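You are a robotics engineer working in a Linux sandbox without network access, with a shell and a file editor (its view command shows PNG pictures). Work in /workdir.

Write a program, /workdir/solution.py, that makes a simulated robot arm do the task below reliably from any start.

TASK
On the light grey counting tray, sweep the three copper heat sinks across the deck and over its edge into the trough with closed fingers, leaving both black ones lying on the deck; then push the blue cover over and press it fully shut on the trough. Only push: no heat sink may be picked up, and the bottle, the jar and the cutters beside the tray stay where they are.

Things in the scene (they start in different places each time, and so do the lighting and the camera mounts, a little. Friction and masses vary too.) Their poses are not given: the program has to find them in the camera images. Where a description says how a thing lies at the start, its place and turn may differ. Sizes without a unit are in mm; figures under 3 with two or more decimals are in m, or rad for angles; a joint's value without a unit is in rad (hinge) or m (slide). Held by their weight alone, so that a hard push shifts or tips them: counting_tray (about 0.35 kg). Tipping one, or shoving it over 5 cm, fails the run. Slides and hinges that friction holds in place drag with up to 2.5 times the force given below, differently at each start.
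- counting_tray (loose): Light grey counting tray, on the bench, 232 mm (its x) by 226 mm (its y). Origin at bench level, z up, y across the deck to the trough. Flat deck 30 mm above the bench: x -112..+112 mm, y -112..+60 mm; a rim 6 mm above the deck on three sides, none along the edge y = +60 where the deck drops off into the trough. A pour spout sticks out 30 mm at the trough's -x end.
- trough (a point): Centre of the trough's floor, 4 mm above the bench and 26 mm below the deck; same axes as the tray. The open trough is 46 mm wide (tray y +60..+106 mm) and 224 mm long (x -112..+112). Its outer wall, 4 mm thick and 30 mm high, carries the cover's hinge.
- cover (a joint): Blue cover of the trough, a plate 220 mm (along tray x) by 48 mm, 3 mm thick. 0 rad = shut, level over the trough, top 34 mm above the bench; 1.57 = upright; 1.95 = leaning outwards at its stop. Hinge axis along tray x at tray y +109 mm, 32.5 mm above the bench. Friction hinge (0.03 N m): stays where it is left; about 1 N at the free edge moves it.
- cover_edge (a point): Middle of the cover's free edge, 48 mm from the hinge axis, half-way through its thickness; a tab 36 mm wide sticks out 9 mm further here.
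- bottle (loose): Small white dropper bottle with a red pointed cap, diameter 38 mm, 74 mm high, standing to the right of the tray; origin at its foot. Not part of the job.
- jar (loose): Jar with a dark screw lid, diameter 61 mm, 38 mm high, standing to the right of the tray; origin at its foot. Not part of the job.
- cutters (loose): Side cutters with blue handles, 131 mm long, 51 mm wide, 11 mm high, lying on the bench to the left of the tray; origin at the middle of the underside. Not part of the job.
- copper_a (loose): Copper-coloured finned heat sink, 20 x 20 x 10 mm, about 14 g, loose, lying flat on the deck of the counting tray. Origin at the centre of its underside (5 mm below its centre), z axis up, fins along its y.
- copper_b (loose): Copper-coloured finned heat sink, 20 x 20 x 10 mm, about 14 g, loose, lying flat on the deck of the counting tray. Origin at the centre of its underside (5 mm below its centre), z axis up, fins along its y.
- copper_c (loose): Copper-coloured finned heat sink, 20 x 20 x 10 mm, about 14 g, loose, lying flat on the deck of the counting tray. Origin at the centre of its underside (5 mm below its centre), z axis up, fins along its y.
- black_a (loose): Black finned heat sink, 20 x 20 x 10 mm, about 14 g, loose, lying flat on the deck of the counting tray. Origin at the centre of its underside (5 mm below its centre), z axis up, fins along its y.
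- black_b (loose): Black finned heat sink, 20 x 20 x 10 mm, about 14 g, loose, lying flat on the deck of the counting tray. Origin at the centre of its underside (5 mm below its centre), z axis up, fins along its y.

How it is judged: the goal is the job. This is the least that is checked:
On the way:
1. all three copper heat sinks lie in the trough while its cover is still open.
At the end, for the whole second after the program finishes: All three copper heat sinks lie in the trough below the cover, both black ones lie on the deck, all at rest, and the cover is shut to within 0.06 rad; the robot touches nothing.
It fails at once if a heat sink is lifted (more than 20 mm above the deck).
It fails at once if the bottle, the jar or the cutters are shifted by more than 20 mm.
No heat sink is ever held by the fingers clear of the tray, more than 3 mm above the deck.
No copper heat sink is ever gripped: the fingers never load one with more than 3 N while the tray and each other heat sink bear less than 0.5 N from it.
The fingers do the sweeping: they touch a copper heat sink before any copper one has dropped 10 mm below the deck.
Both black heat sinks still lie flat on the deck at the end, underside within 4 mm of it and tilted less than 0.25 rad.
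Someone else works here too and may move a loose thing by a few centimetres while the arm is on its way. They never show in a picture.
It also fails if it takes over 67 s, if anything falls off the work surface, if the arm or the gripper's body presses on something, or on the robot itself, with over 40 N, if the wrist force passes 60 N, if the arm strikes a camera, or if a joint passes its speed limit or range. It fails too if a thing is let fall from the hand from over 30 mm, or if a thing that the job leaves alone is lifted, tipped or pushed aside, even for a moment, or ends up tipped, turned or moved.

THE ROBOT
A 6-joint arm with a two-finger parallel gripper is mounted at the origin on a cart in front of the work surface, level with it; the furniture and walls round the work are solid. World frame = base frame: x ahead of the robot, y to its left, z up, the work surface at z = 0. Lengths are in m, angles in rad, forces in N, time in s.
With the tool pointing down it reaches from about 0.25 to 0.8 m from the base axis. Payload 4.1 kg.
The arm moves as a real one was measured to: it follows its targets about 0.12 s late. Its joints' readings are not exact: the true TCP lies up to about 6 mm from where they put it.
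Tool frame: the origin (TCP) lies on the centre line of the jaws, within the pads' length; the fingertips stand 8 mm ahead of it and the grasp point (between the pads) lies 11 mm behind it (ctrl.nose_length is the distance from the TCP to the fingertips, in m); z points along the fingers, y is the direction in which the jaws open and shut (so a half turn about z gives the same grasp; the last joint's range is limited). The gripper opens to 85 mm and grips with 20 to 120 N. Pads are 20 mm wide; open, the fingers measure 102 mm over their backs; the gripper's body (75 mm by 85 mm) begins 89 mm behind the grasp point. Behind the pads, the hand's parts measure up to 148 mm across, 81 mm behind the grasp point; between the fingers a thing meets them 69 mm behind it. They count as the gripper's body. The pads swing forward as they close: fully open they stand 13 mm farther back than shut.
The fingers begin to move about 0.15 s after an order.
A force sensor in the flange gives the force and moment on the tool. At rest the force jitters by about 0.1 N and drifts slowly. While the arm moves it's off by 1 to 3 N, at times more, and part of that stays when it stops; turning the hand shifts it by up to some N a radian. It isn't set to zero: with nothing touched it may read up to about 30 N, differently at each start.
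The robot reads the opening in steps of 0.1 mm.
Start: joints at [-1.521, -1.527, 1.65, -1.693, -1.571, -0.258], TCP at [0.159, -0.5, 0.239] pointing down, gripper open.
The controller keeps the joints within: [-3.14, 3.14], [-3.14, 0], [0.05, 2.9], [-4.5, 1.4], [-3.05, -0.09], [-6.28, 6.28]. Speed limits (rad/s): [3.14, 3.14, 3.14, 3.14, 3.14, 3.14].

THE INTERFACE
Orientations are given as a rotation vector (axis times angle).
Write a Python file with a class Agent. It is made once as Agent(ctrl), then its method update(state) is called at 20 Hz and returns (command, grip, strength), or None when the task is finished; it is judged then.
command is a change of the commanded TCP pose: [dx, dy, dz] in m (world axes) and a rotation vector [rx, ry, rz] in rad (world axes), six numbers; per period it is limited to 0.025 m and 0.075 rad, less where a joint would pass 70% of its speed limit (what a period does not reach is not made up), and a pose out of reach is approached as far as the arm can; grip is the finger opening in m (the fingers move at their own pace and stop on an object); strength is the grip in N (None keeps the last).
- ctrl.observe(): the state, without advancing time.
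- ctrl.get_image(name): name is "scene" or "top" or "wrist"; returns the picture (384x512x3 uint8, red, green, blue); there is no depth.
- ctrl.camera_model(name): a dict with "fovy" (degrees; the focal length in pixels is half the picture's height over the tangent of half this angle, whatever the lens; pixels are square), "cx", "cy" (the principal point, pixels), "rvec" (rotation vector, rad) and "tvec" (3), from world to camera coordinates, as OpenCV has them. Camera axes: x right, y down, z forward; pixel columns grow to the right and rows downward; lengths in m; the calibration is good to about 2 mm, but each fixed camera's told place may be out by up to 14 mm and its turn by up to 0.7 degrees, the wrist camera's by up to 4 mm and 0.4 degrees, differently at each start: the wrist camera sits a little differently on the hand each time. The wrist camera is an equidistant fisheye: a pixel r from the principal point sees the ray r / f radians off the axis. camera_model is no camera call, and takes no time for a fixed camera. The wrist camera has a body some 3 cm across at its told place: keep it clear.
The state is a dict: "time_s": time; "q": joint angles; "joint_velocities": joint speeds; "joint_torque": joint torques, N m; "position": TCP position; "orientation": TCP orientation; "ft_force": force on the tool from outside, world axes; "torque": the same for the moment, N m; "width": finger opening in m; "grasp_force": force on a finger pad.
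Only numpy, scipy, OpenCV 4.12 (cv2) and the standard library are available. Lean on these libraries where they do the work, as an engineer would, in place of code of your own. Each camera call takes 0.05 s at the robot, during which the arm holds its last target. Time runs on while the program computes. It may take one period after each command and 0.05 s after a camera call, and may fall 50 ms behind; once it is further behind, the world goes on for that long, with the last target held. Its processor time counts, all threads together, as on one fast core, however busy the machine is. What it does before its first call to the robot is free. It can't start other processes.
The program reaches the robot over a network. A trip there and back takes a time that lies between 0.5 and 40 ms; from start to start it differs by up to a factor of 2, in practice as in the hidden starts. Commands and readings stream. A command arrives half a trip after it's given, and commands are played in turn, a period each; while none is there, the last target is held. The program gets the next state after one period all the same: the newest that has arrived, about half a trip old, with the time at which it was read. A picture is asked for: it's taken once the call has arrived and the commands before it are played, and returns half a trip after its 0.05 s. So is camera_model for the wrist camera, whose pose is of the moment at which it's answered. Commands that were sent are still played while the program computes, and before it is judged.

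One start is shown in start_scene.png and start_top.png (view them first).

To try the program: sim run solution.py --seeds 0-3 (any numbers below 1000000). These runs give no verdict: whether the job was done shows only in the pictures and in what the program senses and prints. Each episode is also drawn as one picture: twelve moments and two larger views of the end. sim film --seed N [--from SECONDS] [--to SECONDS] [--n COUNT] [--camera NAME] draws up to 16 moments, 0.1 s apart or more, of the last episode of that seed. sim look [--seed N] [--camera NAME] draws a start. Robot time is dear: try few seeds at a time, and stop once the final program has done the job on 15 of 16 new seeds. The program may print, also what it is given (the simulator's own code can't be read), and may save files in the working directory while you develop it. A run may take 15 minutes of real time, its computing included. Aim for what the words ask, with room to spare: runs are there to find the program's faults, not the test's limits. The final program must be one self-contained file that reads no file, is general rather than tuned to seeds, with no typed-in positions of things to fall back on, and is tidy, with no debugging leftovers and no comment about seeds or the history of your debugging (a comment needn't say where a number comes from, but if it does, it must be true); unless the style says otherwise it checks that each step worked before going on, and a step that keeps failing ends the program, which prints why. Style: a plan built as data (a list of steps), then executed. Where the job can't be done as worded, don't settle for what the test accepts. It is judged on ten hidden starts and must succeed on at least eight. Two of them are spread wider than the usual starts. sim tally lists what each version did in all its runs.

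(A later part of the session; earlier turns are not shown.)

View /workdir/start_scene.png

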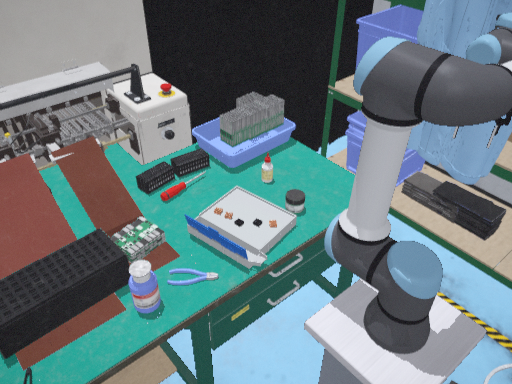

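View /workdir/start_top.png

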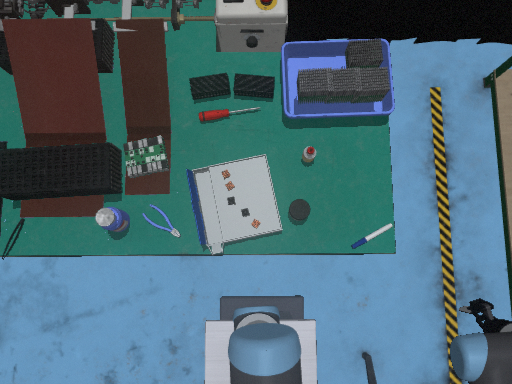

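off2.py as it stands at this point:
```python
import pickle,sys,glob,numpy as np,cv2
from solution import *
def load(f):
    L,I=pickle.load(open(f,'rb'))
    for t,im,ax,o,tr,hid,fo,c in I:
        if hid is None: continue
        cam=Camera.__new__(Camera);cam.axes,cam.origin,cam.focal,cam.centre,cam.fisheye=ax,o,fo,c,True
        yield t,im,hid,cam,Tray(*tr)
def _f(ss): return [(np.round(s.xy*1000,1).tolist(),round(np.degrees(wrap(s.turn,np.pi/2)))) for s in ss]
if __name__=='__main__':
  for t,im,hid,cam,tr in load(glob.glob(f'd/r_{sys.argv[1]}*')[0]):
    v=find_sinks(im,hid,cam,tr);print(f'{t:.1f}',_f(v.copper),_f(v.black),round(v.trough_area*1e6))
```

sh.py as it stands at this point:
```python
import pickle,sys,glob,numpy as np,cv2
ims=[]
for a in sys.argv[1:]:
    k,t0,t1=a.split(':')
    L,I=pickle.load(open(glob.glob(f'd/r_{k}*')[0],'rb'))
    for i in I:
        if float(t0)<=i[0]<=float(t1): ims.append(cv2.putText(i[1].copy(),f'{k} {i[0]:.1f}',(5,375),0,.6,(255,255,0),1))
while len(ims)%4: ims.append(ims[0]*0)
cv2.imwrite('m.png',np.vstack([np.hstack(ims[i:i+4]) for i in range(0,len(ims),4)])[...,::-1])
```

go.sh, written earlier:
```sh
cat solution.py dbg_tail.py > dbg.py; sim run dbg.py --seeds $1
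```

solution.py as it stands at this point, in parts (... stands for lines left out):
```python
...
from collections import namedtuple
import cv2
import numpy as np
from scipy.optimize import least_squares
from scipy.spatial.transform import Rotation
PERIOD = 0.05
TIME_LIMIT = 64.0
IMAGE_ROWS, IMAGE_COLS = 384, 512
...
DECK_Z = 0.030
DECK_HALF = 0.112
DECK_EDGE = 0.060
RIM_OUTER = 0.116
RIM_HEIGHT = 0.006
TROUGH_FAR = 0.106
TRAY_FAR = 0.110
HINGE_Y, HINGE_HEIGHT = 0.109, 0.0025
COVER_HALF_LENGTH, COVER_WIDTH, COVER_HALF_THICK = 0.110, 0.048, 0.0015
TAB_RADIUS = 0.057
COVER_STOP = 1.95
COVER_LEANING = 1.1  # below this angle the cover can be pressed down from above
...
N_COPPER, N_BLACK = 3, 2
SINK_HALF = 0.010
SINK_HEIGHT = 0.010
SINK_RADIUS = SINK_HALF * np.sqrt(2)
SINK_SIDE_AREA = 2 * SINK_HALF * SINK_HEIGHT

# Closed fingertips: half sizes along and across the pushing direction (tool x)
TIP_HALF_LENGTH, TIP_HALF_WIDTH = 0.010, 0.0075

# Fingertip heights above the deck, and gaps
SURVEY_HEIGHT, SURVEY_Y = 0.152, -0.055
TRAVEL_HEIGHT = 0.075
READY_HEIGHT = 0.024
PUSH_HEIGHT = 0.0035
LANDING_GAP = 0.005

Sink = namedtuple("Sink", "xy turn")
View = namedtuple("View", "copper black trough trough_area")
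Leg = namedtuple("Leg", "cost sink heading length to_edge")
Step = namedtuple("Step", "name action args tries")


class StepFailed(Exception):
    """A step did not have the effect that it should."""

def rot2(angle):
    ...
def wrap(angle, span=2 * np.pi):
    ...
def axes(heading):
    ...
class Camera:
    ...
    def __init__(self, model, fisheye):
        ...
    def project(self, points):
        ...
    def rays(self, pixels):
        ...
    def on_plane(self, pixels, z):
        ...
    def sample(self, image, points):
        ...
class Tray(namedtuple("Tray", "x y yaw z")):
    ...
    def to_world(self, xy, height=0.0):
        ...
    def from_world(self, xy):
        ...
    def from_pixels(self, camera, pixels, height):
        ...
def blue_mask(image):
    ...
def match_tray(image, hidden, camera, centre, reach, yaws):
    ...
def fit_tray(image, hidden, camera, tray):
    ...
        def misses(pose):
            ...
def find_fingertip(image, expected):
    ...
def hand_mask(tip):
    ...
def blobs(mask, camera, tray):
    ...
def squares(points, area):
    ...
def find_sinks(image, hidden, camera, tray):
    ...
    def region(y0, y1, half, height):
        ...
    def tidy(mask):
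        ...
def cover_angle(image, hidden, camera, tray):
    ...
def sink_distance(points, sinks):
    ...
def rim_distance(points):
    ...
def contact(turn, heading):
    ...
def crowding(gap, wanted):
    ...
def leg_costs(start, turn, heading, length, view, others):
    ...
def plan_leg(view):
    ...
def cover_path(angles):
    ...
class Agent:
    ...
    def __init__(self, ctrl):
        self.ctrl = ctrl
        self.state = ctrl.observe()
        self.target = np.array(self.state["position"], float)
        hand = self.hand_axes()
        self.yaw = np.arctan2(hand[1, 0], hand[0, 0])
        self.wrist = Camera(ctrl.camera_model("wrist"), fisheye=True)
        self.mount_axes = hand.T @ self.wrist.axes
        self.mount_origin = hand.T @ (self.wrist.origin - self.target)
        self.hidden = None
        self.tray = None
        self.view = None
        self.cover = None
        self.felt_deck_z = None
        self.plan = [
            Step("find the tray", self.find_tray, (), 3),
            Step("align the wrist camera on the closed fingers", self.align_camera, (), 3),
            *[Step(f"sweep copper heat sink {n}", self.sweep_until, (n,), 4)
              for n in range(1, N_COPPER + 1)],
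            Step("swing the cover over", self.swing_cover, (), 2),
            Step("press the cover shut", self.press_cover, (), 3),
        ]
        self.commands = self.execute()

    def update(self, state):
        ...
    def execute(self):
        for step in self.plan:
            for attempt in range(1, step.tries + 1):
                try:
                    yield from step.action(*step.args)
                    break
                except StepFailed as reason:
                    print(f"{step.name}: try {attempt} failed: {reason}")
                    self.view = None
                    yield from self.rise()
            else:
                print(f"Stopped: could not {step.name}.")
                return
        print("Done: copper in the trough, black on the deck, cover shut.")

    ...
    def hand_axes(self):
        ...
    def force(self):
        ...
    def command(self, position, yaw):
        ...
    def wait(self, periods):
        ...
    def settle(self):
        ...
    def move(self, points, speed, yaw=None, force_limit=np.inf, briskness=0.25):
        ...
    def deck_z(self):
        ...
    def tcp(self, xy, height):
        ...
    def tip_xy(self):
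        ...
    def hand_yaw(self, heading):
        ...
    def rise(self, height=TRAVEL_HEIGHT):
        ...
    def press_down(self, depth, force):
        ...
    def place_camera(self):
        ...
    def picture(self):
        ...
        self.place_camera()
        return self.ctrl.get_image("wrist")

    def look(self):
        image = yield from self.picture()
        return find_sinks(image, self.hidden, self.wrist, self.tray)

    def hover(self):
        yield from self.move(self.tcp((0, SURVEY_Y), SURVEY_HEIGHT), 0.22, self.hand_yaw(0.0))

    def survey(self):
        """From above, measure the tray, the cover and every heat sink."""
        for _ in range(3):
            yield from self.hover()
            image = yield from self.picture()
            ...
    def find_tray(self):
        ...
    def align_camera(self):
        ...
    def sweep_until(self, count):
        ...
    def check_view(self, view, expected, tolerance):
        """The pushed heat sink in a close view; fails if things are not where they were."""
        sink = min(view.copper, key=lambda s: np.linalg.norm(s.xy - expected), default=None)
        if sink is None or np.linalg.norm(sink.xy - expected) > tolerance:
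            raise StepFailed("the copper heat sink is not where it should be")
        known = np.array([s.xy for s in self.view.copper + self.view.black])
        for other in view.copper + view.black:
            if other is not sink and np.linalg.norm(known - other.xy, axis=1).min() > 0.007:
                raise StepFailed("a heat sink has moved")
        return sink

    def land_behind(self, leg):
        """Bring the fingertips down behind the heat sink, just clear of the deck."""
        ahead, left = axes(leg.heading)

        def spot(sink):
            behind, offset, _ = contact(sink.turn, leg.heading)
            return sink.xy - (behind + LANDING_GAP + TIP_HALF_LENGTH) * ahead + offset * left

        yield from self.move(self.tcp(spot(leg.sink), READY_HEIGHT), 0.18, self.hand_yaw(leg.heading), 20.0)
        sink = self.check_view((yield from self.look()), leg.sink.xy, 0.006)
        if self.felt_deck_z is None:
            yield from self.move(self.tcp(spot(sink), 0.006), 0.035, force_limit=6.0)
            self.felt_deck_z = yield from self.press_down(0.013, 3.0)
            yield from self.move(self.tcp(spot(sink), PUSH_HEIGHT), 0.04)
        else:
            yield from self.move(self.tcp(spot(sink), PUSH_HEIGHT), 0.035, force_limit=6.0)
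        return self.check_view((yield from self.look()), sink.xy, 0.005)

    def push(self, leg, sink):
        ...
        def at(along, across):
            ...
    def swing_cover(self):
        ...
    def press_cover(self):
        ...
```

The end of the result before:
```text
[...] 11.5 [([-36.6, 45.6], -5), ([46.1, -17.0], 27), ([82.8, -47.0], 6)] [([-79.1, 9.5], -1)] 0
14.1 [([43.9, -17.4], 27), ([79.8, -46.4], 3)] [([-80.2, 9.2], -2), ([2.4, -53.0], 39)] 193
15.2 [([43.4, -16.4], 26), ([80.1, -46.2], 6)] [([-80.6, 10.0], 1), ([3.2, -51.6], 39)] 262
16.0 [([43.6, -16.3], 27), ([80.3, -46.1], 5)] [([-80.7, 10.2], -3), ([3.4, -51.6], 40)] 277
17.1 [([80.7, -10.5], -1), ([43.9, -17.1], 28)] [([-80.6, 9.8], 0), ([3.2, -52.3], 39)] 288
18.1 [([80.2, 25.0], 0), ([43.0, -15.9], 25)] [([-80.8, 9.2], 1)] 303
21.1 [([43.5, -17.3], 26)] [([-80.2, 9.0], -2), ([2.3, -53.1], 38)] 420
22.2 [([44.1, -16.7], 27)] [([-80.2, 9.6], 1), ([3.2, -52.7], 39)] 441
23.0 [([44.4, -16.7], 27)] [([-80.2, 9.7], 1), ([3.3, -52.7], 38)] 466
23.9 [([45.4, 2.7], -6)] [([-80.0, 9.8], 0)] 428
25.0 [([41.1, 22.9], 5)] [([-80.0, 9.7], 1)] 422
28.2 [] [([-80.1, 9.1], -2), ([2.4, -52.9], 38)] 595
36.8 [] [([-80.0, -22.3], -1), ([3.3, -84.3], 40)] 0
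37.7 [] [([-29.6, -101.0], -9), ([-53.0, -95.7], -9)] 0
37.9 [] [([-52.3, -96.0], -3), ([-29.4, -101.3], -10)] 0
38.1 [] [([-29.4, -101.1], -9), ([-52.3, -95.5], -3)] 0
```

```bash
cd /workdir; python3 - <<'E'
s=open('solution.py').read()
def rep(a,b):
    global s
    assert s.count(a)==1,a
    s=s.replace(a,b)
rep("axis=1).min() > 0.007","axis=1).min() > 0.012")
rep("leg.sink.xy, 0.006)","leg.sink.xy, 0.008)")
rep("SURVEY_HEIGHT, SURVEY_Y = 0.152, -0.055\n","SURVEY_HEIGHT = 0.152\n")
rep("LANDING_GAP = 0.005\n","LANDING_GAP = 0.005\n\n# Tray points over which the fingers hover for a survey; each failure moves on to the next\nVANTAGES = [(0.0, -0.055), (0.020, -0.068), (-0.020, -0.068)]\n")
rep("self.tcp((0, SURVEY_Y), SURVEY_HEIGHT), 0.22","self.tcp(vantage, SURVEY_HEIGHT), 0.22")
rep("    def hover(self):\n","    def hover(self):\n        vantage = VANTAGES[self.failures % len(VANTAGES)]\n")
rep("        self.felt_deck_z = None\n","        self.felt_deck_z = None\n        self.failures = 0\n")
rep("                    self.view = None\n","                    self.failures += 1\n                    self.view = None\n")
open('solution.py','w').write(s)
E
rm d/r_*; sh go.sh 0-3
```

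```text
seed 0: ran (37.01 s, 0.19 s of it while the program computed)
  peaks (forces smoothed over 0.04 s; joint_speed as a share of its limit): {'wrist_N': 11.49, 'joint_speed': 0.24}
  printed:
    id 1546_2324364
      3.5 tray [ 506.8  -28.  -240.8   33.6] cover 1.95 C [([-41.2, 10.6], -12), ([43.5, -17.0], 26), ([79.9, -46.9], 2)] B [([-80.5, 8.8], -3), ([2.4, -52.8], 39)] T []
       leg cost 1.9 [([-41.2, 10.6], -12)] h 0 len 59 True
         4.6 look [([-39.5, 11.1], -13)] rel ahead 27.4 left -1.7 skew -13 nb 2
       6.8 touch z 33.5 now 33.4 cam z 33.6
         7.1 look [([-39.3, 11.3], -13)] rel ahead 27.2 left -0.3 skew -13 nb 1
         7.8 look [([-40.8, 25.7], 0)] rel ahead 20.5 left 2.8 skew 0 nb 1
      11.0 tray [ 506.8  -28.  -238.8   33.5] cover 1.95 C [([43.7, -17.2], 27), ([79.7, -46.5], 3)] B [([-80.7, 9.3], -2), ([2.4, -52.9], 39)] T [[-42.0, 68.0]]
       leg cost 2.1 [([79.7, -46.5], 3)] h 0 len 116 True
         12.1 look [([80.1, -46.2], 6)] rel ahead 25.8 left -0.4 skew 6 nb 2
         12.9 look [([80.3, -46.1], 6)] rel ahead 26.0 left -0.2 skew 6 nb 2
         14.1 look [([80.8, -10.5], 0)] rel ahead 20.6 left -1.4 skew -0 nb 2
         15.1 look [([80.5, 25.1], -1)] rel ahead 20.6 left -1.6 skew -1 nb 1
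      18.1 tray [ 506.8  -27.9 -240.2   33.6] cover 1.95 C [([43.4, -17.0], 26)] B [([-80.8, 8.9], -1), ([2.5, -52.8], 38)] T [[-42.0, 67.0], [71.0, 71.0]]
       leg cost 2.2 [([43.4, -17.0], 26)] h 5 len 87 True
         19.2 look [([44.1, -16.9], 27)] rel ahead 28.0 left 1.0 skew 22 nb 2
         20.0 look [([44.2, -16.7], 27)] rel ahead 28.2 left 1.9 skew 22 nb 2
         20.8 look [([45.6, -3.0], 5)] rel ahead 19.5 left -3.4 skew 0 nb 2
         22.1 look [([39.8, 31.8], 5)] rel ahead 20.2 left 0.2 skew 0 nb 1
      24.9 tray [ 506.8  -28.1 -240.9   33.6] cover 1.95 C [] B [([-80.6, 9.3], -1), ([2.4, -52.8], 39)] T [[24.0, 78.0], [-42.0, 67.0], [70.0, 71.0]]
      30.2 tray [ 505.2  -36.1 -242.8   33.6] cover 0.75 C [] B [([-80.4, 9.1], -2), ([2.3, -52.8], 40)] T [[23.0, 74.0], [-43.0, 68.0], [70.0, 72.0]]
       34.1 touch z 37.8 now 37.8 cam z 33.6
      35.6 tray [ 505.1  -35.9 -242.3   33.5] cover 0.10 C [] B [([-80.3, 8.9], -1), ([2.2, -52.8], 38)] T []
    Done: copper in the trough, black on the deck, cover shut.
seed 1: ran (38.0 s, 0.19 s of it while the program computed)
  peaks (forces smoothed over 0.04 s; joint_speed as a share of its limit): {'wrist_N': 10.74, 'joint_speed': 0.25}
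  printed:
    id 1547_2324362
      4.7 tray [572.9  91.6 224.9  33.4] cover 1.85 C [([-1.3, 0.8], 26), ([-84.1, -25.3], 10), ([-41.6, -53.3], 4)] B [([39.0, -26.0], -16), ([84.0, -34.7], -11)] T []
       leg cost 2.1 [([-84.1, -25.3], 10)] h 0 len 95 True
         5.8 look [([-83.0, -24.6], 10)] rel ahead 27.3 left -1.1 skew 10 nb 2
       7.9 touch z 33.8 now 33.7 cam z 33.4
         8.2 look [([-82.8, -24.6], 10)] rel ahead 26.6 left -0.2 skew 10 nb 2
         9.4 look [([-81.9, 10.8], 0)] rel ahead 20.4 left -2.3 skew 0 nb 2
         10.7 look [([-82.7, 46.3], 0)] rel ahead 20.4 left -0.1 skew 0 nb 2
      13.2 tray [572.9  91.6 225.   33.5] cover 1.85 C [([-1.2, 0.3], 26), ([-41.6, -53.2], 5)] B [([39.1, -26.1], -13), ([83.9, -34.7], -11)] T [[-82.0, 70.0]]
       leg cost 2.1 [([-1.2, 0.3], 26)] h 0 len 70 True
         14.2 look [([-0.6, 0.9], 25)] rel ahead 29.0 left 2.3 skew 25 nb 2
         15.0 look [([-0.6, 1.0], 25)] rel ahead 28.4 left 2.7 skew 25 nb 2
         15.8 look [([2.3, 14.3], 0)] rel ahead 19.4 left -3.3 skew 0 nb 2
         17.1 look [([-0.5, 49.8], 0)] rel ahead 20.4 left -0.0 skew 0 nb 0
      19.5 tray [572.9  91.6 225.   33.5] cover 1.85 C [([-41.6, -53.2], 4)] B [([39.1, -26.0], -13), ([84.0, -34.6], -9)] T [[-10.0, 83.0], [-82.0, 70.0]]
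       leg cost 2.2 [([-41.6, -53.2], 4)] h 0 len 123 True
         20.6 look [([-40.5, -52.5], 5)] rel ahead 26.4 left -1.1 skew 5 nb 2
         21.4 look [([-40.4, -52.2], 5)] rel ahead 26.1 left -0.1 skew 5 nb 2
         22.6 look [([-39.7, -16.8], 0)] rel ahead 20.4 left -1.3 skew 0 nb 2
         23.6 look [([-40.4, 18.6], 0)] rel ahead 20.4 left -1.3 skew 0 nb 2
      26.6 tray [572.8  91.7 225.2  33.5] cover 1.85 C [] B [([39.1, -26.2], -13), ([83.9, -34.8], -11)] T [[-10.0, 83.0], [-82.0, 70.0], [-41.0, 69.0]]
      31.1 tray [574.1  86.5 224.3  33.5] cover 0.75 C [] B [([39.0, -26.4], -14), ([84.0, -34.9], -12)] T [[-82.0, 69.0], [-41.0, 68.0]]
       35.1 touch z 38.2 now 38.1 cam z 33.5
      36.6 tray [574.2  86.4 222.5  33.6] cover 0.10 C [] B [([38.8, -26.1], -13), ([83.7, -34.4], -9)] T []
    Done: copper in the trough, black on the deck, cover shut.
seed 2: ran (36.28 s, 0.21 s of it while the program computed)
  peaks (forces smoothed over 0.04 s; joint_speed as a share of its limit): {'wrist_N': 12.91, 'joint_speed': 0.26}
  printed:
    id 1552_2324362
      3.6 tray [ 566.3 -123.5 -210.    32.4] cover 1.85 C [([-43.3, -8.1], -18), ([43.7, -6.4], 38), ([81.9, -18.5], -4)] B [([-81.8, -3.6], -15), ([-0.5, -8.1], -43)] T []
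       leg cost 2.0 [([81.9, -18.5], -4)] h 0 len 88 True
         4.8 look [([80.8, -17.7], -4)] rel ahead 26.6 left 1.1 skew -4 nb 2
       6.5 touch z 34.9 now 34.9 cam z 32.4
         6.8 look [([80.8, -17.7], -4)] rel ahead 25.6 left 0.0 skew -4 nb 2
         8.0 look [([80.1, 17.2], 0)] rel ahead 19.9 left 1.2 skew 0 nb 2
         9.0 look [([81.1, 51.4], 0)] rel ahead 19.1 left 0.9 skew 0 nb 2
      11.3 tray [ 566.2 -123.5 -209.5   32.3] cover 1.85 C [([43.9, -6.3], 38), ([-43.1, -8.2], -18)] B [([-81.7, -3.5], -15), ([-0.6, -8.0], -41)] T [[75.0, 68.0]]
       leg cost 2.1 [([-43.1, -8.2], -18)] h 0 len 78 True
         12.4 look [([-42.4, -8.2], -19)] rel ahead 27.6 left -1.9 skew -19 nb 2
         13.2 look [([-42.5, -8.4], -19)] rel ahead 27.6 left -1.2 skew -19 nb 2
         13.9 look [([-44.9, 4.6], 0)] rel ahead 19.0 left 3.5 skew 0 nb 2
         15.3 look [([-42.6, 39.7], 0)] rel ahead 20.1 left 0.1 skew 0 nb 1
      17.8 tray [ 566.2 -123.5 -209.3   32.2] cover 1.85 C [([43.9, -6.4], 38)] B [([-81.8, -3.4], -15), ([-0.5, -7.9], -41)] T [[-41.0, 72.0], [75.0, 69.0]]
       leg cost 2.3 [([43.9, -6.4], 38)] h 0 len 76 True
         18.9 look [([43.2, -6.0], 37)] rel ahead 29.4 left 5.7 skew 37 nb 2
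         19.7 look [([43.3, -6.1], 38)] rel ahead 29.0 left 5.0 skew 38 nb 2
         20.5 look [([45.4, 8.4], 14)] rel ahead 20.4 left -2.1 skew 14 nb 2
         21.4 look [([45.4, 21.1], -1)] rel ahead 18.7 left -3.1 skew -1 nb 2
      24.6 tray [ 566.2 -123.5 -209.1   32.2] cover 1.85 C [] B [([-81.8, -3.4], -15), ([-0.7, -8.0], -41)] T [[41.0, 74.0], [-41.0, 73.0], [75.0, 68.0]]
      29.2 tray [ 565.6 -125.2 -208.1   32.2] cover 0.70 C [] B [([-81.6, -3.3], -17), ([-0.6, -8.0], -41)] T [[-41.0, 71.0], [40.0, 72.0], [75.0, 68.0]]
       33.5 touch z 38.2 now 38.1 cam z 32.2
      34.9 tray [ 565.7 -125.1 -207.6   32.2] cover 0.15 C [] B [([-81.6, -3.5], -16), ([-0.6, -7.9], -41)] T []
    Done: copper in the trough, black on the deck, cover shut.
seed 3: ran (38.03 s, 0.17 s of it while the program computed)
  peaks (forces smoothed over 0.04 s; joint_speed as a share of its limit): {'wrist_N': 10.69, 'joint_speed': 0.27}
  printed:
    id 1553_2324363
      3.8 tray [568.5 -85.8  40.6  35.1] cover 1.70 C [([-0.5, -13.6], -29), ([-85.2, -24.5], -12), ([-40.1, -46.9], -36)] B [([79.2, 13.5], -16), ([40.0, -9.3], -2)] T []
       leg cost 2.1 [([-85.2, -24.5], -12)] h 0 len 94 True
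         4.9 look [([-83.7, -24.3], -12)] rel ahead 27.1 left -1.5 skew -12 nb 2
       7.4 touch z 33.8 now 33.7 cam z 35.1
         7.7 look [([-83.6, -24.1], -12)] rel ahead 27.0 left -0.1 skew -12 nb 2
         8.4 look [([-84.9, -9.0], 0)] rel ahead 21.1 left 2.6 skew 0 nb 2
         9.7 look [([-83.6, 27.1], 0)] rel ahead 21.2 left 0.0 skew 0 nb 2
      12.7 tray [568.4 -85.9  40.7  35.2] cover 1.70 C [([-0.4, -13.9], -27), ([-39.8, -47.1], -35)] B [([79.2, 13.4], -16), ([40.0, -9.2], -7)] T [[-82.0, 73.0]]
       leg cost 2.2 [([-0.4, -13.9], -27)] h 0 len 84 True
         13.7 look [([0.5, -13.3], -30)] rel ahead 29.1 left -4.0 skew -30 nb 2
         14.5 look [([0.8, -13.2], -30)] rel ahead 28.7 left -4.1 skew -30 nb 2
         15.2 look [([-2.6, 0.9], 0)] rel ahead 20.1 left 3.0 skew 0 nb 2
         16.6 look [([0.7, 36.1], 0)] rel ahead 20.2 left 0.0 skew 0 nb 2
      19.2 tray [568.4 -85.9  40.3  35.2] cover 1.70 C [([-39.7, -46.6], -35)] B [([79.1, 13.4], -16), ([40.0, -9.2], -7)] T [[-82.0, 73.0], [-3.0, 67.0]]
       leg cost 2.4 [([-39.7, -46.6], -35)] h 0 len 117 True
         20.3 look [([-38.7, -46.6], -35)] rel ahead 28.9 left -6.0 skew -35 nb 2
         21.1 look [([-38.6, -46.4], -35)] rel ahead 29.1 left -5.1 skew -35 nb 2
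         21.9 look [([-41.4, -31.3], -4)] rel ahead 21.2 left 2.2 skew -4 nb 2
         23.1 look [([-39.4, 4.9], 0)] rel ahead 21.2 left 1.3 skew 0 nb 2
         24.2 look [([-38.6, 41.1], 0)] rel ahead 21.2 left 1.2 skew 0 nb 2
      26.7 tray [568.4 -85.9  40.1  35.1] cover 1.70 C [] B [([79.1, 13.4], -16), ([39.8, -9.2], -7)] T [[-82.0, 73.0], [-41.0, 67.0], [-3.0, 67.0]]
      31.2 tray [568.2 -86.   42.4  35.2] cover 0.65 C [] B [([79.2, 13.4], -16), ([40.1, -9.3], -6)] T [[-81.0, 71.0], [-42.0, 67.0], [-3.0, 65.0]]
       35.2 touch z 38.1 now 38.0 cam z 35.2
      36.7 tray [568.2 -86.   42.2  35.2] cover 0.05 C [] B [([79.2, 13.4], -16), ([39.9, -9.3], -6)] T []
    Done: copper in the trough, black on the deck, cover shut.
seed 0 drawn, picture: /workdir/pics/film_17_0.png
seed 1 drawn, picture: /workdir/pics/film_17_1.png
seed 2 drawn, picture: /workdir/pics/film_17_2.png
seed 3 drawn, picture: /workdir/pics/film_17_3.png
4 run
```

View /workdir/pics/film_17_0.png

```bash
cd /workdir; sh go.sh 4-11 > o.txt; grep -v look o.txt
```

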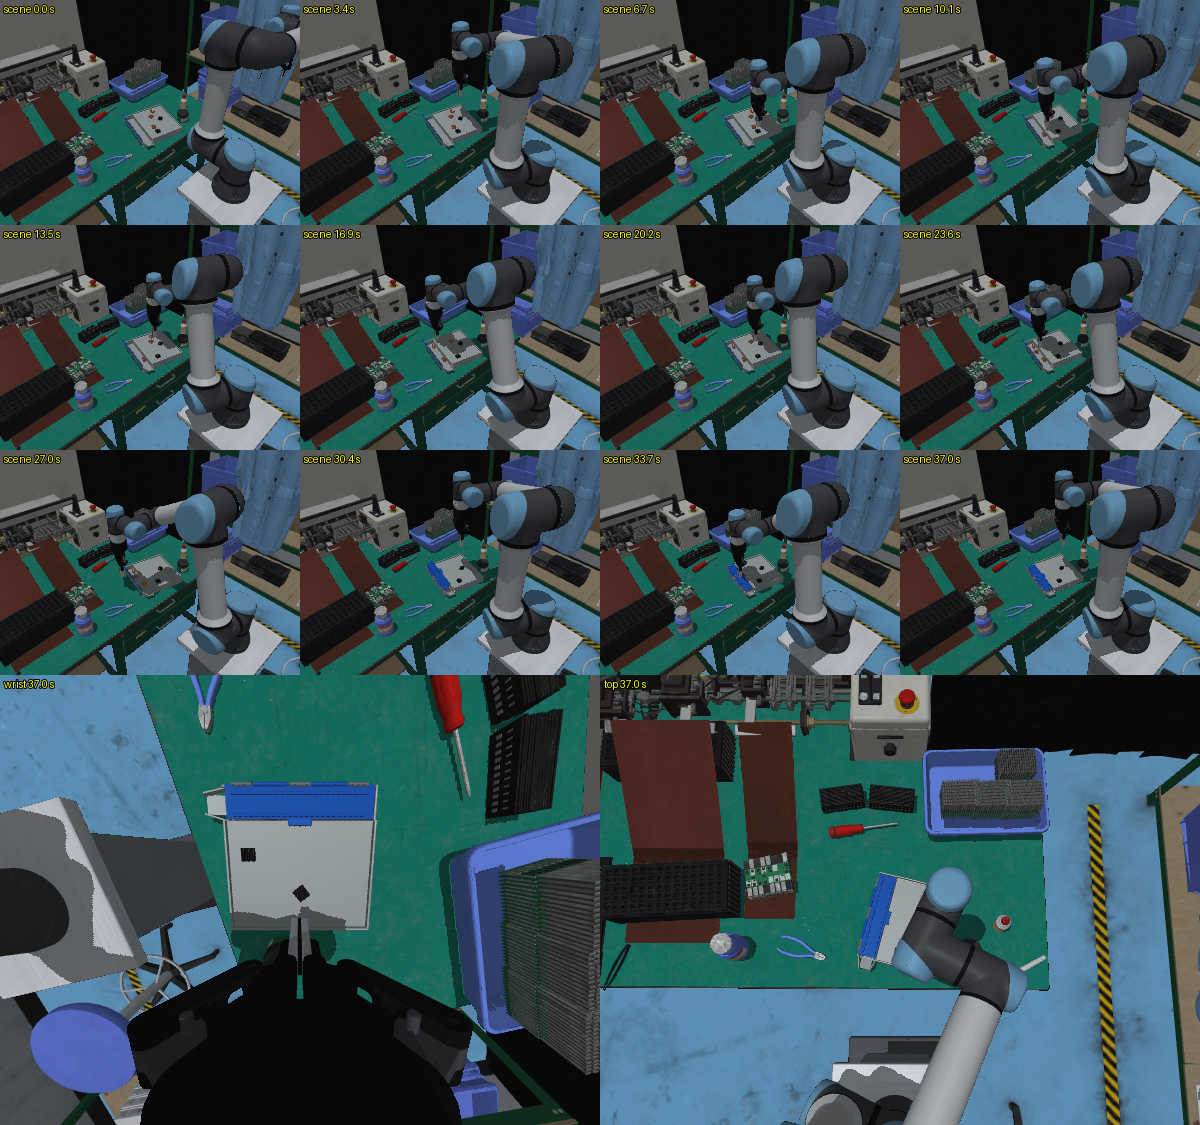

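```text
seed 4: ran (36.37 s, 0.27 s of it while the program computed)
  peaks (forces smoothed over 0.04 s; joint_speed as a share of its limit): {'wrist_N': 11.18, 'joint_speed': 0.25}
  printed:
    id 1638_2333624
      3.7 tray [ 517.8  -34.8 -207.1   30.7] cover 1.85 C [([83.6, 10.9], 42), ([-39.3, -16.9], 20), ([-82.2, -28.2], -8)] B [([43.8, 10.2], -19), ([-0.7, 0.5], 14)] T []
       leg cost 2.1 [([-82.2, -28.2], -8)] h 0 len 98 True
       6.5 touch z 33.3 now 33.3 cam z 30.7
      11.8 tray [ 517.7  -34.8 -206.9   30.4] cover 1.85 C [([83.6, 11.1], 41), ([-39.6, -16.9], 19)] B [([43.9, 9.9], -19), ([-0.9, 0.3], 13)] T [[-81.0, 68.0]]
       leg cost 2.1 [([-39.6, -16.9], 19)] h 0 len 87 True
      18.5 tray [ 517.7  -34.8 -207.5   30.5] cover 1.85 C [([83.6, 11.2], 41)] B [([43.9, 10.0], -19), ([-0.8, 0.3], 12)] T [[-43.0, 68.0], [-81.0, 68.0]]
       leg cost 2.2 [([83.6, 11.2], 41)] h 0 len 59 True
      25.1 tray [ 517.7  -34.8 -207.5   30.5] cover 1.85 C [] B [([44.1, 10.1], -18), ([-0.9, 0.3], 12)] T [[70.0, 92.0], [-43.0, 69.0], [-81.0, 68.0]]
      29.6 tray [ 517.   -36.5 -204.2   30.5] cover 0.65 C [] B [([44.1, 10.1], -18), ([-0.7, 0.5], 14)] T [[-43.0, 67.0], [-81.0, 67.0]]
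       33.6 touch z 37.9 now 37.8 cam z 30.5
      35.0 tray [ 517.1  -36.5 -205.4   30.5] cover 0.05 C [] B [([43.9, 10.3], -18), ([-0.7, 0.6], 13)] T []
    Done: copper in the trough, black on the deck, cover shut.
seed 5: ran (36.93 s, 0.2 s of it while the program computed)
  peaks (forces smoothed over 0.04 s; joint_speed as a share of its limit): {'wrist_N': 12.21, 'joint_speed': 0.25}
  printed:
    id 1639_2333637
      3.7 tray [ 581.4  -51.3 -112.4   33.2] cover 1.95 C [([-44.3, 15.1], -20), ([-0.8, 13.4], -37), ([-85.7, -28.2], 36)] B [([40.3, -20.4], -36), ([82.7, -35.9], -26)] T []
       leg cost 2.0 [([-44.3, 15.1], -20)] h 0 len 55 True
       6.8 touch z 34.0 now 34.0 cam z 33.2
      11.0 tray [ 581.2  -51.3 -112.5   33.1] cover 1.95 C [([-0.7, 13.6], -38), ([-85.6, -28.2], 38)] B [([40.4, -20.5], -35), ([82.5, -35.9], -25)] T [[-42.0, 67.0]]
       leg cost 2.2 [([-0.7, 13.6], -38)] h 0 len 56 True
      16.8 tray [ 581.3  -51.4 -113.    33.1] cover 1.95 C [([-85.7, -28.3], 36)] B [([40.4, -20.5], -35), ([82.6, -35.7], -25)] T [[-7.0, 68.0], [-42.0, 67.0]]
       leg cost 2.4 [([-85.7, -28.3], 36)] h 0 len 98 True
      23.9 tray [ 581.2  -51.4 -112.6   33.1] cover 1.95 C [] B [([40.5, -20.4], -36), ([82.6, -35.5], -25)] T [[-7.0, 68.0], [-42.0, 67.0], [-81.0, 67.0]]
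      29.9 tray [ 580.7  -57.9 -114.6   33.2] cover 0.75 C [] B [([40.2, -20.2], -35), ([82.8, -35.7], -25)] T [[-81.0, 67.0], [-43.0, 67.0], [-6.0, 66.0]]
       34.1 touch z 38.2 now 38.2 cam z 33.2
      35.6 tray [ 580.6  -57.9 -115.4   33.1] cover 0.15 C [] B [([40.5, -20.4], -33), ([82.7, -35.7], -24)] T []
    Done: copper in the trough, black on the deck, cover shut.
seed 6: ran (36.48 s, 0.2 s of it while the program computed)
  peaks (forces smoothed over 0.04 s; joint_speed as a share of its limit): {'wrist_N': 11.11, 'joint_speed': 0.24}
  printed:
    id 1637_2333596
      3.7 tray [510.4  34.3 -62.4  35.6] cover 1.80 C [([-3.2, 14.0], -23), ([-80.2, -10.7], -3), ([38.2, -40.6], -41)] B [([83.1, -45.9], 7), ([-40.3, -46.0], -2)] T []
       leg cost 1.9 [([-80.2, -10.7], -3)] h 0 len 81 True
       7.6 touch z 33.3 now 33.2 cam z 35.6
      12.0 tray [510.5  34.2 -62.1  35.7] cover 1.80 C [([-3.2, 14.0], -22), ([38.2, -40.8], -44)] B [([-40.7, -46.1], 0), ([83.2, -46.3], 3)] T [[-77.0, 69.0]]
       leg cost 2.0 [([-3.2, 14.0], -22)] h 0 len 56 True
      17.7 tray [510.5  34.2 -61.8  35.7] cover 1.80 C [([38.2, -40.5], -44)] B [([-40.5, -45.6], 0), ([83.4, -46.2], 3)] T [[-77.0, 69.0], [-8.0, 69.0]]
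       leg cost 2.5 [([38.2, -40.5], -44)] h 0 len 111 True
      25.3 tray [510.5  34.2 -62.   35.7] cover 1.85 C [] B [([-40.4, -45.6], 0), ([83.0, -46.0], 7)] T [[29.0, 84.0], [-77.0, 69.0], [-8.0, 69.0]]
      29.8 tray [510.3  34.  -60.   35.7] cover 0.65 C [] B [([-40.5, -46.5], 0), ([83.5, -46.3], 3)] T [[-77.0, 67.0], [-8.0, 65.0]]
       33.7 touch z 37.8 now 37.8 cam z 35.7
      35.1 tray [510.3  34.  -60.4  35.7] cover 0.10 C [] B [([-40.6, -46.1], 0), ([83.3, -46.2], 3)] T []
    Done: copper in the trough, black on the deck, cover shut.
seed 7: ran (42.88 s, 0.24 s of it while the program computed)
  peaks (forces smoothed over 0.04 s; joint_speed as a share of its limit): {'wrist_N': 10.32, 'joint_speed': 0.24}
  printed:
    id 1641_2333630
      3.7 tray [ 559.5  -39.4 -135.9   34.2] cover 1.85 C [([44.0, 0.8], 36), ([-40.1, -22.2], 33), ([81.0, -43.4], 33)] B [([-83.7, 6.7], -32), ([-1.9, -23.6], 42)] T []
       leg cost 2.2 [([44.0, 0.8], 36)] h 0 len 69 True
       6.9 touch z 34.6 now 34.5 cam z 34.2
      11.6 tray [ 559.5  -39.3 -138.    34.2] cover 1.85 C [([-40.0, -22.3], 33), ([80.9, -43.4], 34)] B [([-83.8, 6.4], -32), ([-2.0, -23.8], 39)] T [[36.0, 69.0]]
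       leg cost 2.3 [([-40.0, -22.3], 33)] h 0 len 92 True
    sweep copper heat sink 2: try 1 failed: a heat sink has moved
      17.1 tray [ 559.3  -39.4 -136.5   34. ] cover 1.85 C [([-40.1, 27.0], -1), ([80.4, -43.3], 34)] B [([-83.9, 6.5], -33), ([-1.9, -23.7], 39)] T [[38.0, 68.0]]
       leg cost 1.7 [([-40.1, 27.0], -1)] h 0 len 43 True
      22.1 tray [ 559.3  -39.4 -136.    34. ] cover 1.85 C [([80.5, -43.2], 34)] B [([-83.8, 6.6], -32), ([-2.0, -23.8], 40)] T [[-39.0, 72.0], [38.0, 68.0]]
       leg cost 2.4 [([80.5, -43.2], 34)] h 0 len 113 True
      29.7 tray [ 559.3  -39.5 -136.    34. ] cover 1.85 C [] B [([-83.8, 6.7], -33), ([-2.0, -23.5], 39)] T [[-39.0, 73.0], [38.0, 68.0], [73.0, 68.0]]
      35.8 tray [ 558.7  -45.5 -139.1   34.1] cover 0.75 C [] B [([-83.7, 6.6], -33), ([-2.0, -23.6], 39)] T [[-39.0, 73.0], [38.0, 69.0], [72.0, 69.0]]
       40.1 touch z 38.1 now 38.1 cam z 34.1
      41.5 tray [ 558.6  -45.3 -136.9   34. ] cover 0.10 C [] B [([-83.8, 6.7], -32), ([-2.0, -23.6], 40)] T []
    Done: copper in the trough, black on the deck, cover shut.
seed 8: ran (39.08 s, 0.21 s of it while the program computed)
  peaks (forces smoothed over 0.04 s; joint_speed as a share of its limit): {'wrist_N': 12.26, 'joint_speed': 0.25}
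  printed:
    id 1669_2341090
      4.0 tray [519.1  23.7 139.3  33.5] cover 1.80 C [([-81.2, -27.2], 1), ([-2.0, -41.4], -38), ([85.3, -44.3], 23)] B [([39.6, -13.1], 16), ([-43.6, -20.9], -33)] T []
       leg cost 2.0 [([-81.2, -27.2], 1)] h 0 len 97 True
       7.4 touch z 33.4 now 33.4 cam z 33.5
      12.3 tray [519.   23.7 139.   33.5] cover 1.80 C [([-1.9, -41.4], -37), ([85.3, -44.2], 19)] B [([39.7, -13.3], 17), ([-43.6, -21.0], -34)] T [[-73.0, 68.0]]
       leg cost 2.3 [([85.3, -44.2], 19)] h 0 len 114 True
      20.1 tray [519.   23.7 138.7  33.5] cover 1.80 C [([-1.8, -41.2], -36)] B [([39.4, -13.0], 16), ([-43.7, -20.8], -34)] T [[77.0, 92.0], [-73.0, 68.0]]
       leg cost 2.4 [([-1.8, -41.2], -36)] h 0 len 111 True
      27.8 tray [519.   23.7 138.5  33.5] cover 1.80 C [] B [([39.7, -13.0], 13), ([-43.7, -20.8], -34)] T [[77.0, 92.0], [-73.0, 68.0], [-2.0, 65.0]]
      32.3 tray [518.7  23.1 143.   33.6] cover 0.65 C [] B [([39.7, -13.2], 14), ([-43.6, -20.4], -32)] T [[-72.0, 69.0], [-2.0, 64.0]]
       36.3 touch z 37.7 now 37.7 cam z 33.6
      37.7 tray [518.7  23.2 142.3  33.5] cover 0.10 C [] B [([39.4, -13.1], 15), ([-43.8, -20.9], -34)] T []
    Done: copper in the trough, black on the deck, cover shut.
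seed 9: ran (37.29 s, 0.2 s of it while the program computed)
  peaks (forces smoothed over 0.04 s; joint_speed as a share of its limit): {'wrist_N': 10.26, 'joint_speed': 0.25}
  printed:
    id 1672_2341115
      4.0 tray [584.3 -40.9 137.3  34.9] cover 1.90 C [([-3.5, 3.4], 10), ([39.8, -5.5], 42), ([-44.7, -24.8], -44)] B [([-81.5, 9.1], 22), ([80.5, 0.2], 41)] T []
       leg cost 1.9 [([-3.5, 3.4], 10)] h 0 len 67 True
       7.3 touch z 34.4 now 34.3 cam z 34.9
      11.7 tray [584.3 -40.9 137.5  34.8] cover 1.90 C [([40.2, -5.6], 41), ([-44.7, -24.7], -43)] B [([-81.4, 8.9], 22), ([80.7, -0.3], 43)] T [[-5.0, 68.0]]
       leg cost 2.3 [([40.2, -5.6], 41)] h 0 len 76 True
      18.4 tray [584.3 -40.9 137.2  34.7] cover 1.90 C [([-44.7, -24.8], -43)] B [([-81.5, 8.9], 22), ([80.7, -0.4], 44)] T [[-5.0, 68.0], [34.0, 68.0]]
       leg cost 2.4 [([-44.7, -24.8], -43)] h 0 len 95 True
      25.9 tray [584.3 -40.9 137.8  34.7] cover 1.90 C [] B [([-81.5, 9.0], 22), ([80.7, -0.4], -44)] T [[-42.0, 68.0], [-5.0, 68.0], [34.0, 68.0]]
      30.4 tray [584.3 -40.9 138.1  34.8] cover 0.65 C [] B [([-81.5, 8.9], 22), ([80.7, -0.3], -44)] T [[-42.0, 67.0], [34.0, 67.0], [-5.0, 64.0]]
       34.5 touch z 38.2 now 38.1 cam z 34.8
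      35.9 tray [584.3 -40.9 137.7  34.8] cover 0.15 C [] B [([-81.5, 8.9], 22), ([80.7, -0.3], -44)] T []
    Done: copper in the trough, black on the deck, cover shut.
seed 10: ran (34.5 s, 0.22 s of it while the program computed)
  peaks (forces smoothed over 0.04 s; joint_speed as a share of its limit): {'wrist_N': 10.61, 'joint_speed': 0.25}
  printed:
    id 1685_2341581
      3.6 tray [ 546.3  -62.3 -174.6   31.1] cover 1.80 C [([-42.0, 12.0], 9), ([0.2, -2.2], 35), ([39.2, -2.8], -32)] B [([80.6, 5.1], -26), ([-82.7, -45.6], 34)] T []
       leg cost 1.9 [([-42.0, 12.0], 9)] h 0 len 58 True
       6.4 touch z 33.8 now 33.7 cam z 31.1
      10.6 tray [ 546.1  -62.1 -174.9   31. ] cover 1.75 C [([0.1, -2.2], 34), ([39.3, -2.7], -32)] B [([80.4, 4.7], -28), ([-82.7, -45.7], 34)] T [[-43.0, 67.0]]
       leg cost 2.2 [([39.3, -2.7], -32)] h 0 len 73 True
      17.0 tray [ 546.2  -62.1 -174.9   31. ] cover 1.75 C [([0.2, -2.2], 35)] B [([80.5, 4.7], -29), ([-82.7, -45.8], 33)] T [[28.0, 69.0], [-43.0, 67.0]]
       leg cost 2.3 [([0.2, -2.2], 35)] h 5 len 72 True
      23.3 tray [ 546.2  -62.1 -175.9   31. ] cover 1.75 C [] B [([80.5, 4.8], -28), ([-82.6, -46.0], 33)] T [[-15.0, 76.0], [27.0, 69.0], [-43.0, 67.0]]
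      27.8 tray [ 546.1  -62.2 -173.9   31. ] cover 0.65 C [] B [([80.6, 4.8], -30), ([-82.6, -45.7], 32)] T [[28.0, 68.0], [-43.0, 67.0]]
       31.7 touch z 38.1 now 38.0 cam z 31.0
      33.1 tray [ 546.2  -62.1 -174.6   31. ] cover 0.05 C [] B [([80.5, 4.6], -28), ([-82.7, -45.7], 34)] T []
    Done: copper in the trough, black on the deck, cover shut.
seed 11: ran (37.78 s, 0.26 s of it while the program computed)
  peaks (forces smoothed over 0.04 s; joint_speed as a share of its limit): {'wrist_N': 9.85, 'joint_speed': 0.24}
  printed:
    id 1693_2343159
      4.2 tray [ 577.4  -75.1 -239.6   31.7] cover 1.75 C [([-39.2, -11.2], -13), ([42.1, -19.2], -23), ([0.5, -35.8], -41)] B [([-85.0, 9.9], 9), ([85.3, -40.7], -16)] T []
       leg cost 2.0 [([-39.2, -11.2], -13)] h 0 len 81 True
       7.0 touch z 34.0 now 34.0 cam z 31.7
      12.0 tray [ 577.6  -75.1 -239.6   31.7] cover 1.75 C [([42.1, -19.1], -25), ([0.5, -36.0], -40)] B [([-85.0, 9.7], 9), ([85.1, -40.7], -16)] T [[-38.0, 69.0]]
       leg cost 2.2 [([42.1, -19.1], -25)] h 0 len 89 True
      18.7 tray [ 577.6  -75.  -239.8   31.7] cover 1.75 C [([0.5, -36.1], -42)] B [([-85.0, 9.6], 8), ([85.2, -40.8], -17)] T [[-38.0, 69.0], [38.0, 68.0]]
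       leg cost 2.5 [([0.5, -36.1], -42)] h 0 len 106 True
      26.5 tray [ 577.5  -75.1 -238.5   31.7] cover 1.75 C [] B [([-84.9, 9.9], 9), ([85.1, -40.9], -15)] T [[-38.0, 69.0], [-0.0, 69.0], [39.0, 68.0]]
      31.0 tray [ 576.8  -76.9 -237.    31.7] cover 0.65 C [] B [([-85.0, 9.8], 9), ([85.1, -40.7], -16)] T [[-37.0, 67.0], [38.0, 68.0], [-1.0, 64.0]]
       35.0 touch z 38.3 now 38.3 cam z 31.7
      36.4 tray [ 576.8  -76.9 -237.9   31.6] cover 0.05 C [] B [([-85.0, 9.7], 9), ([85.4, -40.8], -14)] T []
    Done: copper in the trough, black on the deck, cover shut.
seed 4 drawn, picture: /workdir/pics/film_25_4.png
seed 5 drawn, picture: /workdir/pics/film_25_5.png
seed 6 drawn, picture: /workdir/pics/film_25_6.png
seed 7 drawn, picture: /workdir/pics/film_25_7.png
seed 8 drawn, picture: /workdir/pics/film_25_8.png
seed 9 drawn, picture: /workdir/pics/film_25_9.png
seed 10 drawn, picture: /workdir/pics/film_25_10.png
seed 11 drawn, picture: /workdir/pics/film_25_11.png
8 run
```

```bash
cd /workdir; python3 off2.py 1641 | sed -n 6,13p; grep look o.txt | awk '{for(i=1;i<=NF;i++) if($i=="ahead" && $(i+1)<24) print $(i+3), $(i+5)}' | sort -n | tr '\n' ';'; python3 sh.py 1641:11:17.5
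```

View /workdir/m.png

```text
11.6 [([-40.1, -22.1], 33), ([80.8, -43.4], 34)] [([-83.8, 6.7], -32), ([-2.1, -23.6], 39)] 306
12.6 [([-39.5, -21.6], 32), ([82.3, -42.7], 34)] [([-83.7, 7.4], -32), ([-1.6, -22.4], 39)] 306
13.5 [([-39.5, -21.3], 33), ([82.5, -42.3], 35)] [([-83.7, 7.8], -32), ([-1.7, -22.2], 39)] 299
14.2 [([-36.3, -7.0], 0), ([82.9, -42.8], 33)] [([-83.4, 7.8], -33), ([-1.7, -22.5], 40)] 339
15.5 [([-39.1, 28.4], 0), ([83.4, -43.7], 34)] [([-83.4, 7.3], -32), ([-6.6, 6.2], 11)] 351
17.1 [([-40.3, 26.9], 0), ([80.3, -43.2], 34)] [([-84.0, 6.3], -33), ([-2.0, -23.8], 39)] 276
18.3 [([-38.9, 27.7], 0), ([83.4, -43.7], 33)] [([-83.2, 7.6], -32), ([-1.6, -21.8], 39)] 348
19.1 [([-38.9, 28.1], 1), ([83.5, -43.8], 35)] [([-82.2, 5.9], -33), ([-0.9, -15.8], -2)] 354
-3.8 -0;-3.6 -1;-3.6 0;-3.6 0;-3.4 -1;-3.0 0;-3.0 0;-2.8 3;-2.7 5;-2.6 -2;-2.3 -1;-2.1 15;-2.0 8;-1.9 8;-1.7 21;-1.0 0;-1.0 0;-0.9 -1;-0.8 -1;-0.7 0;-0.6 -1;-0.5 0;-0.4 -1;-0.4 0;-0.3 -0;-0.3 0;-0.1 0;-0.1 0;-0.0 0;0.2 0;0.4 0;0.4 1;1.3 0;1.6 -16;1.7 -18;1.8 -20;2.2 -11;2.3 0;2.4 0;2.6 -10;2.9 -4;3.2 -0;3.2 0;3.4 1;3.4 6;3.5 0;3.6 0;3.7 1;
```

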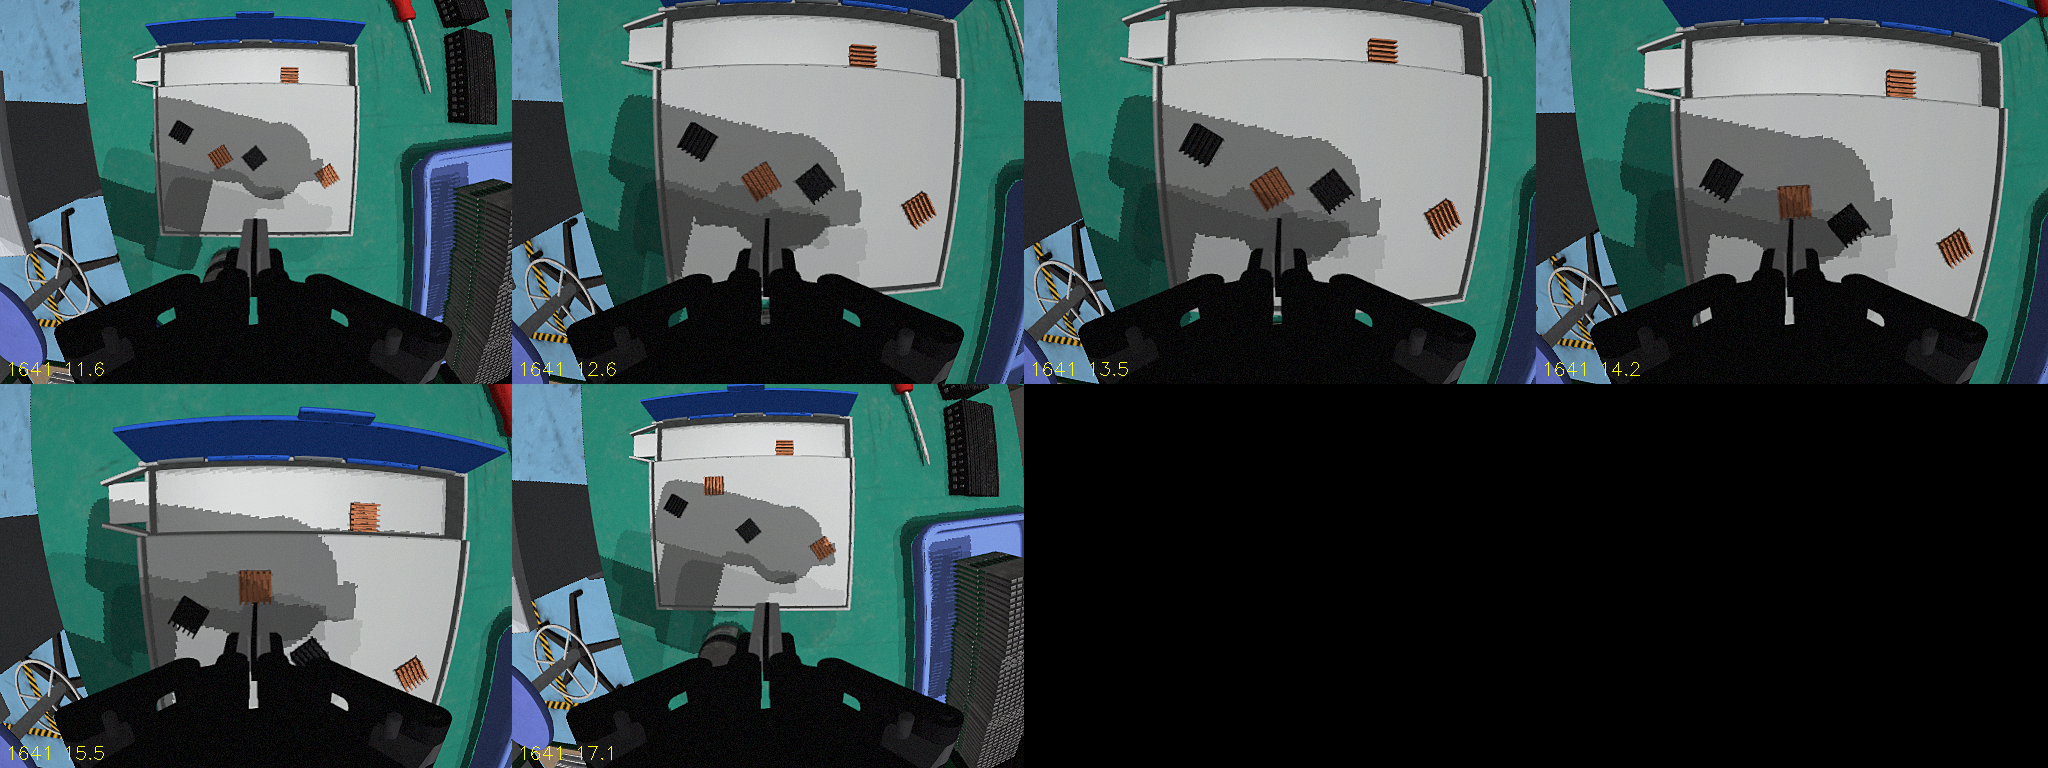

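```bash
cd /workdir; cat > st.py <<'E'
from off2 import *
import solution as S
true=[];fake=[];shares=[]
for f in glob.glob('d/r_*'):
    fr=list(load(f));t,im,hid,cam,tr=fr[1]
    B=None
    for t,im,hid,cam,tr in fr[1:]:
        br=cv2.blur(im.astype('f4').mean(2),(3,3))
        v=find_sinks(im,hid,cam,tr)
        if B is None:B=v.black
        for s in v.black:
            a=np.linspace(0,6.28,32)[:,None];c=np.c_[np.cos(a),np.sin(a)]
            i=np.median(cam.sample(br,tr.to_world(s.xy+.005*c,.005)[None]));o=cam.sample(br,tr.to_world(s.xy+.019*c,.005)[None])
            d=min(np.linalg.norm(s.xy-b.xy) for b in B)
            (true if d<.012 else fake).append((round(float(i/np.median(o)),2),round(float(i/np.percentile(br[100:220,180:330],90)),2),f[4:8],round(t,1)))
print(len(true),sorted(true)[-15:],sorted(t[1] for t in true)[-15:],fake,sep='\n')
E
python3 st.py
cat > pl.py <<'E'
from solution import *
import time
rng=np.random.default_rng(0);out=[];T=0
def corners(s): return s.xy+np.array([(a,b) for a in np.linspace(-.01,.01,5) for b in np.linspace(-.01,.01,5)])@rot2(s.turn).T
for k in range(300):
    ss=[Sink(np.array([x+rng.uniform(-.005,.005),rng.uniform(-.055,.015)]),rng.uniform(0,1.57)) for x in np.linspace(-.082,.082,5)]
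    ss=[ss[i] for i in rng.permutation(5)]
    while 1:
        i=rng.integers(5);a=rng.uniform(0,6.28);n=Sink(ss[i].xy+rng.uniform(.02,.04)*np.array([np.cos(a),np.sin(a)]),ss[i].turn)
        c=corners(n)
        if sink_distance(c,[s for j,s in enumerate(ss) if j!=i]).min()>.003 and rim_distance(c).min()>.002 and n.xy[1]<.045:break
    ss[i]=n;C,B,Tr=ss[:3],ss[3:],[];worst=1;legs=0;ok=True
    while C and legs<9:
        t=time.process_time()
        try:l=plan_leg(View(C,B,Tr,0))
        except StepFailed: ok=False;break
        T=max(T,time.process_time()-t)
        legs+=1;a=axes(l.heading)[0];p=l.sink.xy+np.linspace(.005,l.length,40)[:,None]*a
        worst=min(worst,sink_distance(p,B).min()-SINK_RADIUS)
        C=[s for s in C if s is not l.sink]
        if l.to_edge:Tr.append(p[-1])
        else:C.append(Sink(p[-1],l.heading))
    out.append((ok and not C,legs,worst*1000))
o=np.array(out);print(o[:,0].mean(),np.bincount(o[:,1].astype(int)),np.sort(o[:,2])[:25].round(1),T)
E
python3 pl.py
```

```text
389
[(0.35, 0.35, '1547', 21.4), (0.35, 0.35, '1547', 26.6), (0.35, 0.35, '1547', 26.6), (0.35, 0.35, '1547', 31.1), (0.35, 0.35, '1547', 36.6), (0.36, 0.18, '1672', 13.6), (0.36, 0.33, '1672', 19.5), (0.36, 0.36, '1672', 11.7), (0.36, 0.36, '1672', 25.9), (0.36, 0.37, '1672', 18.4), (0.36, 0.37, '1672', 30.4), (0.36, 0.37, '1672', 35.9), (0.38, 0.19, '1672', 12.7), (0.38, 0.22, '1672', 5.0), (0.4, 0.23, '1672', 22.0)]
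[0.35, 0.35, 0.35, 0.35, 0.35, 0.35, 0.35, 0.35, 0.35, 0.35, 0.36, 0.36, 0.37, 0.37, 0.37]
[(0.16, 0.15, '1546', 30.2), (0.71, 0.33, '1641', 15.5)]
1.0 [  0   0   0 262  35   3] [-18.1  -4.2  -0.4   1.1   1.1   1.6   1.7   2.6   2.6   2.7   2.9   3.
   3.2   3.2   3.4   3.5   3.5   4.4   4.4   4.5   4.8   5.    5.1   5.3
   5.5] 0.14274430400000004
```

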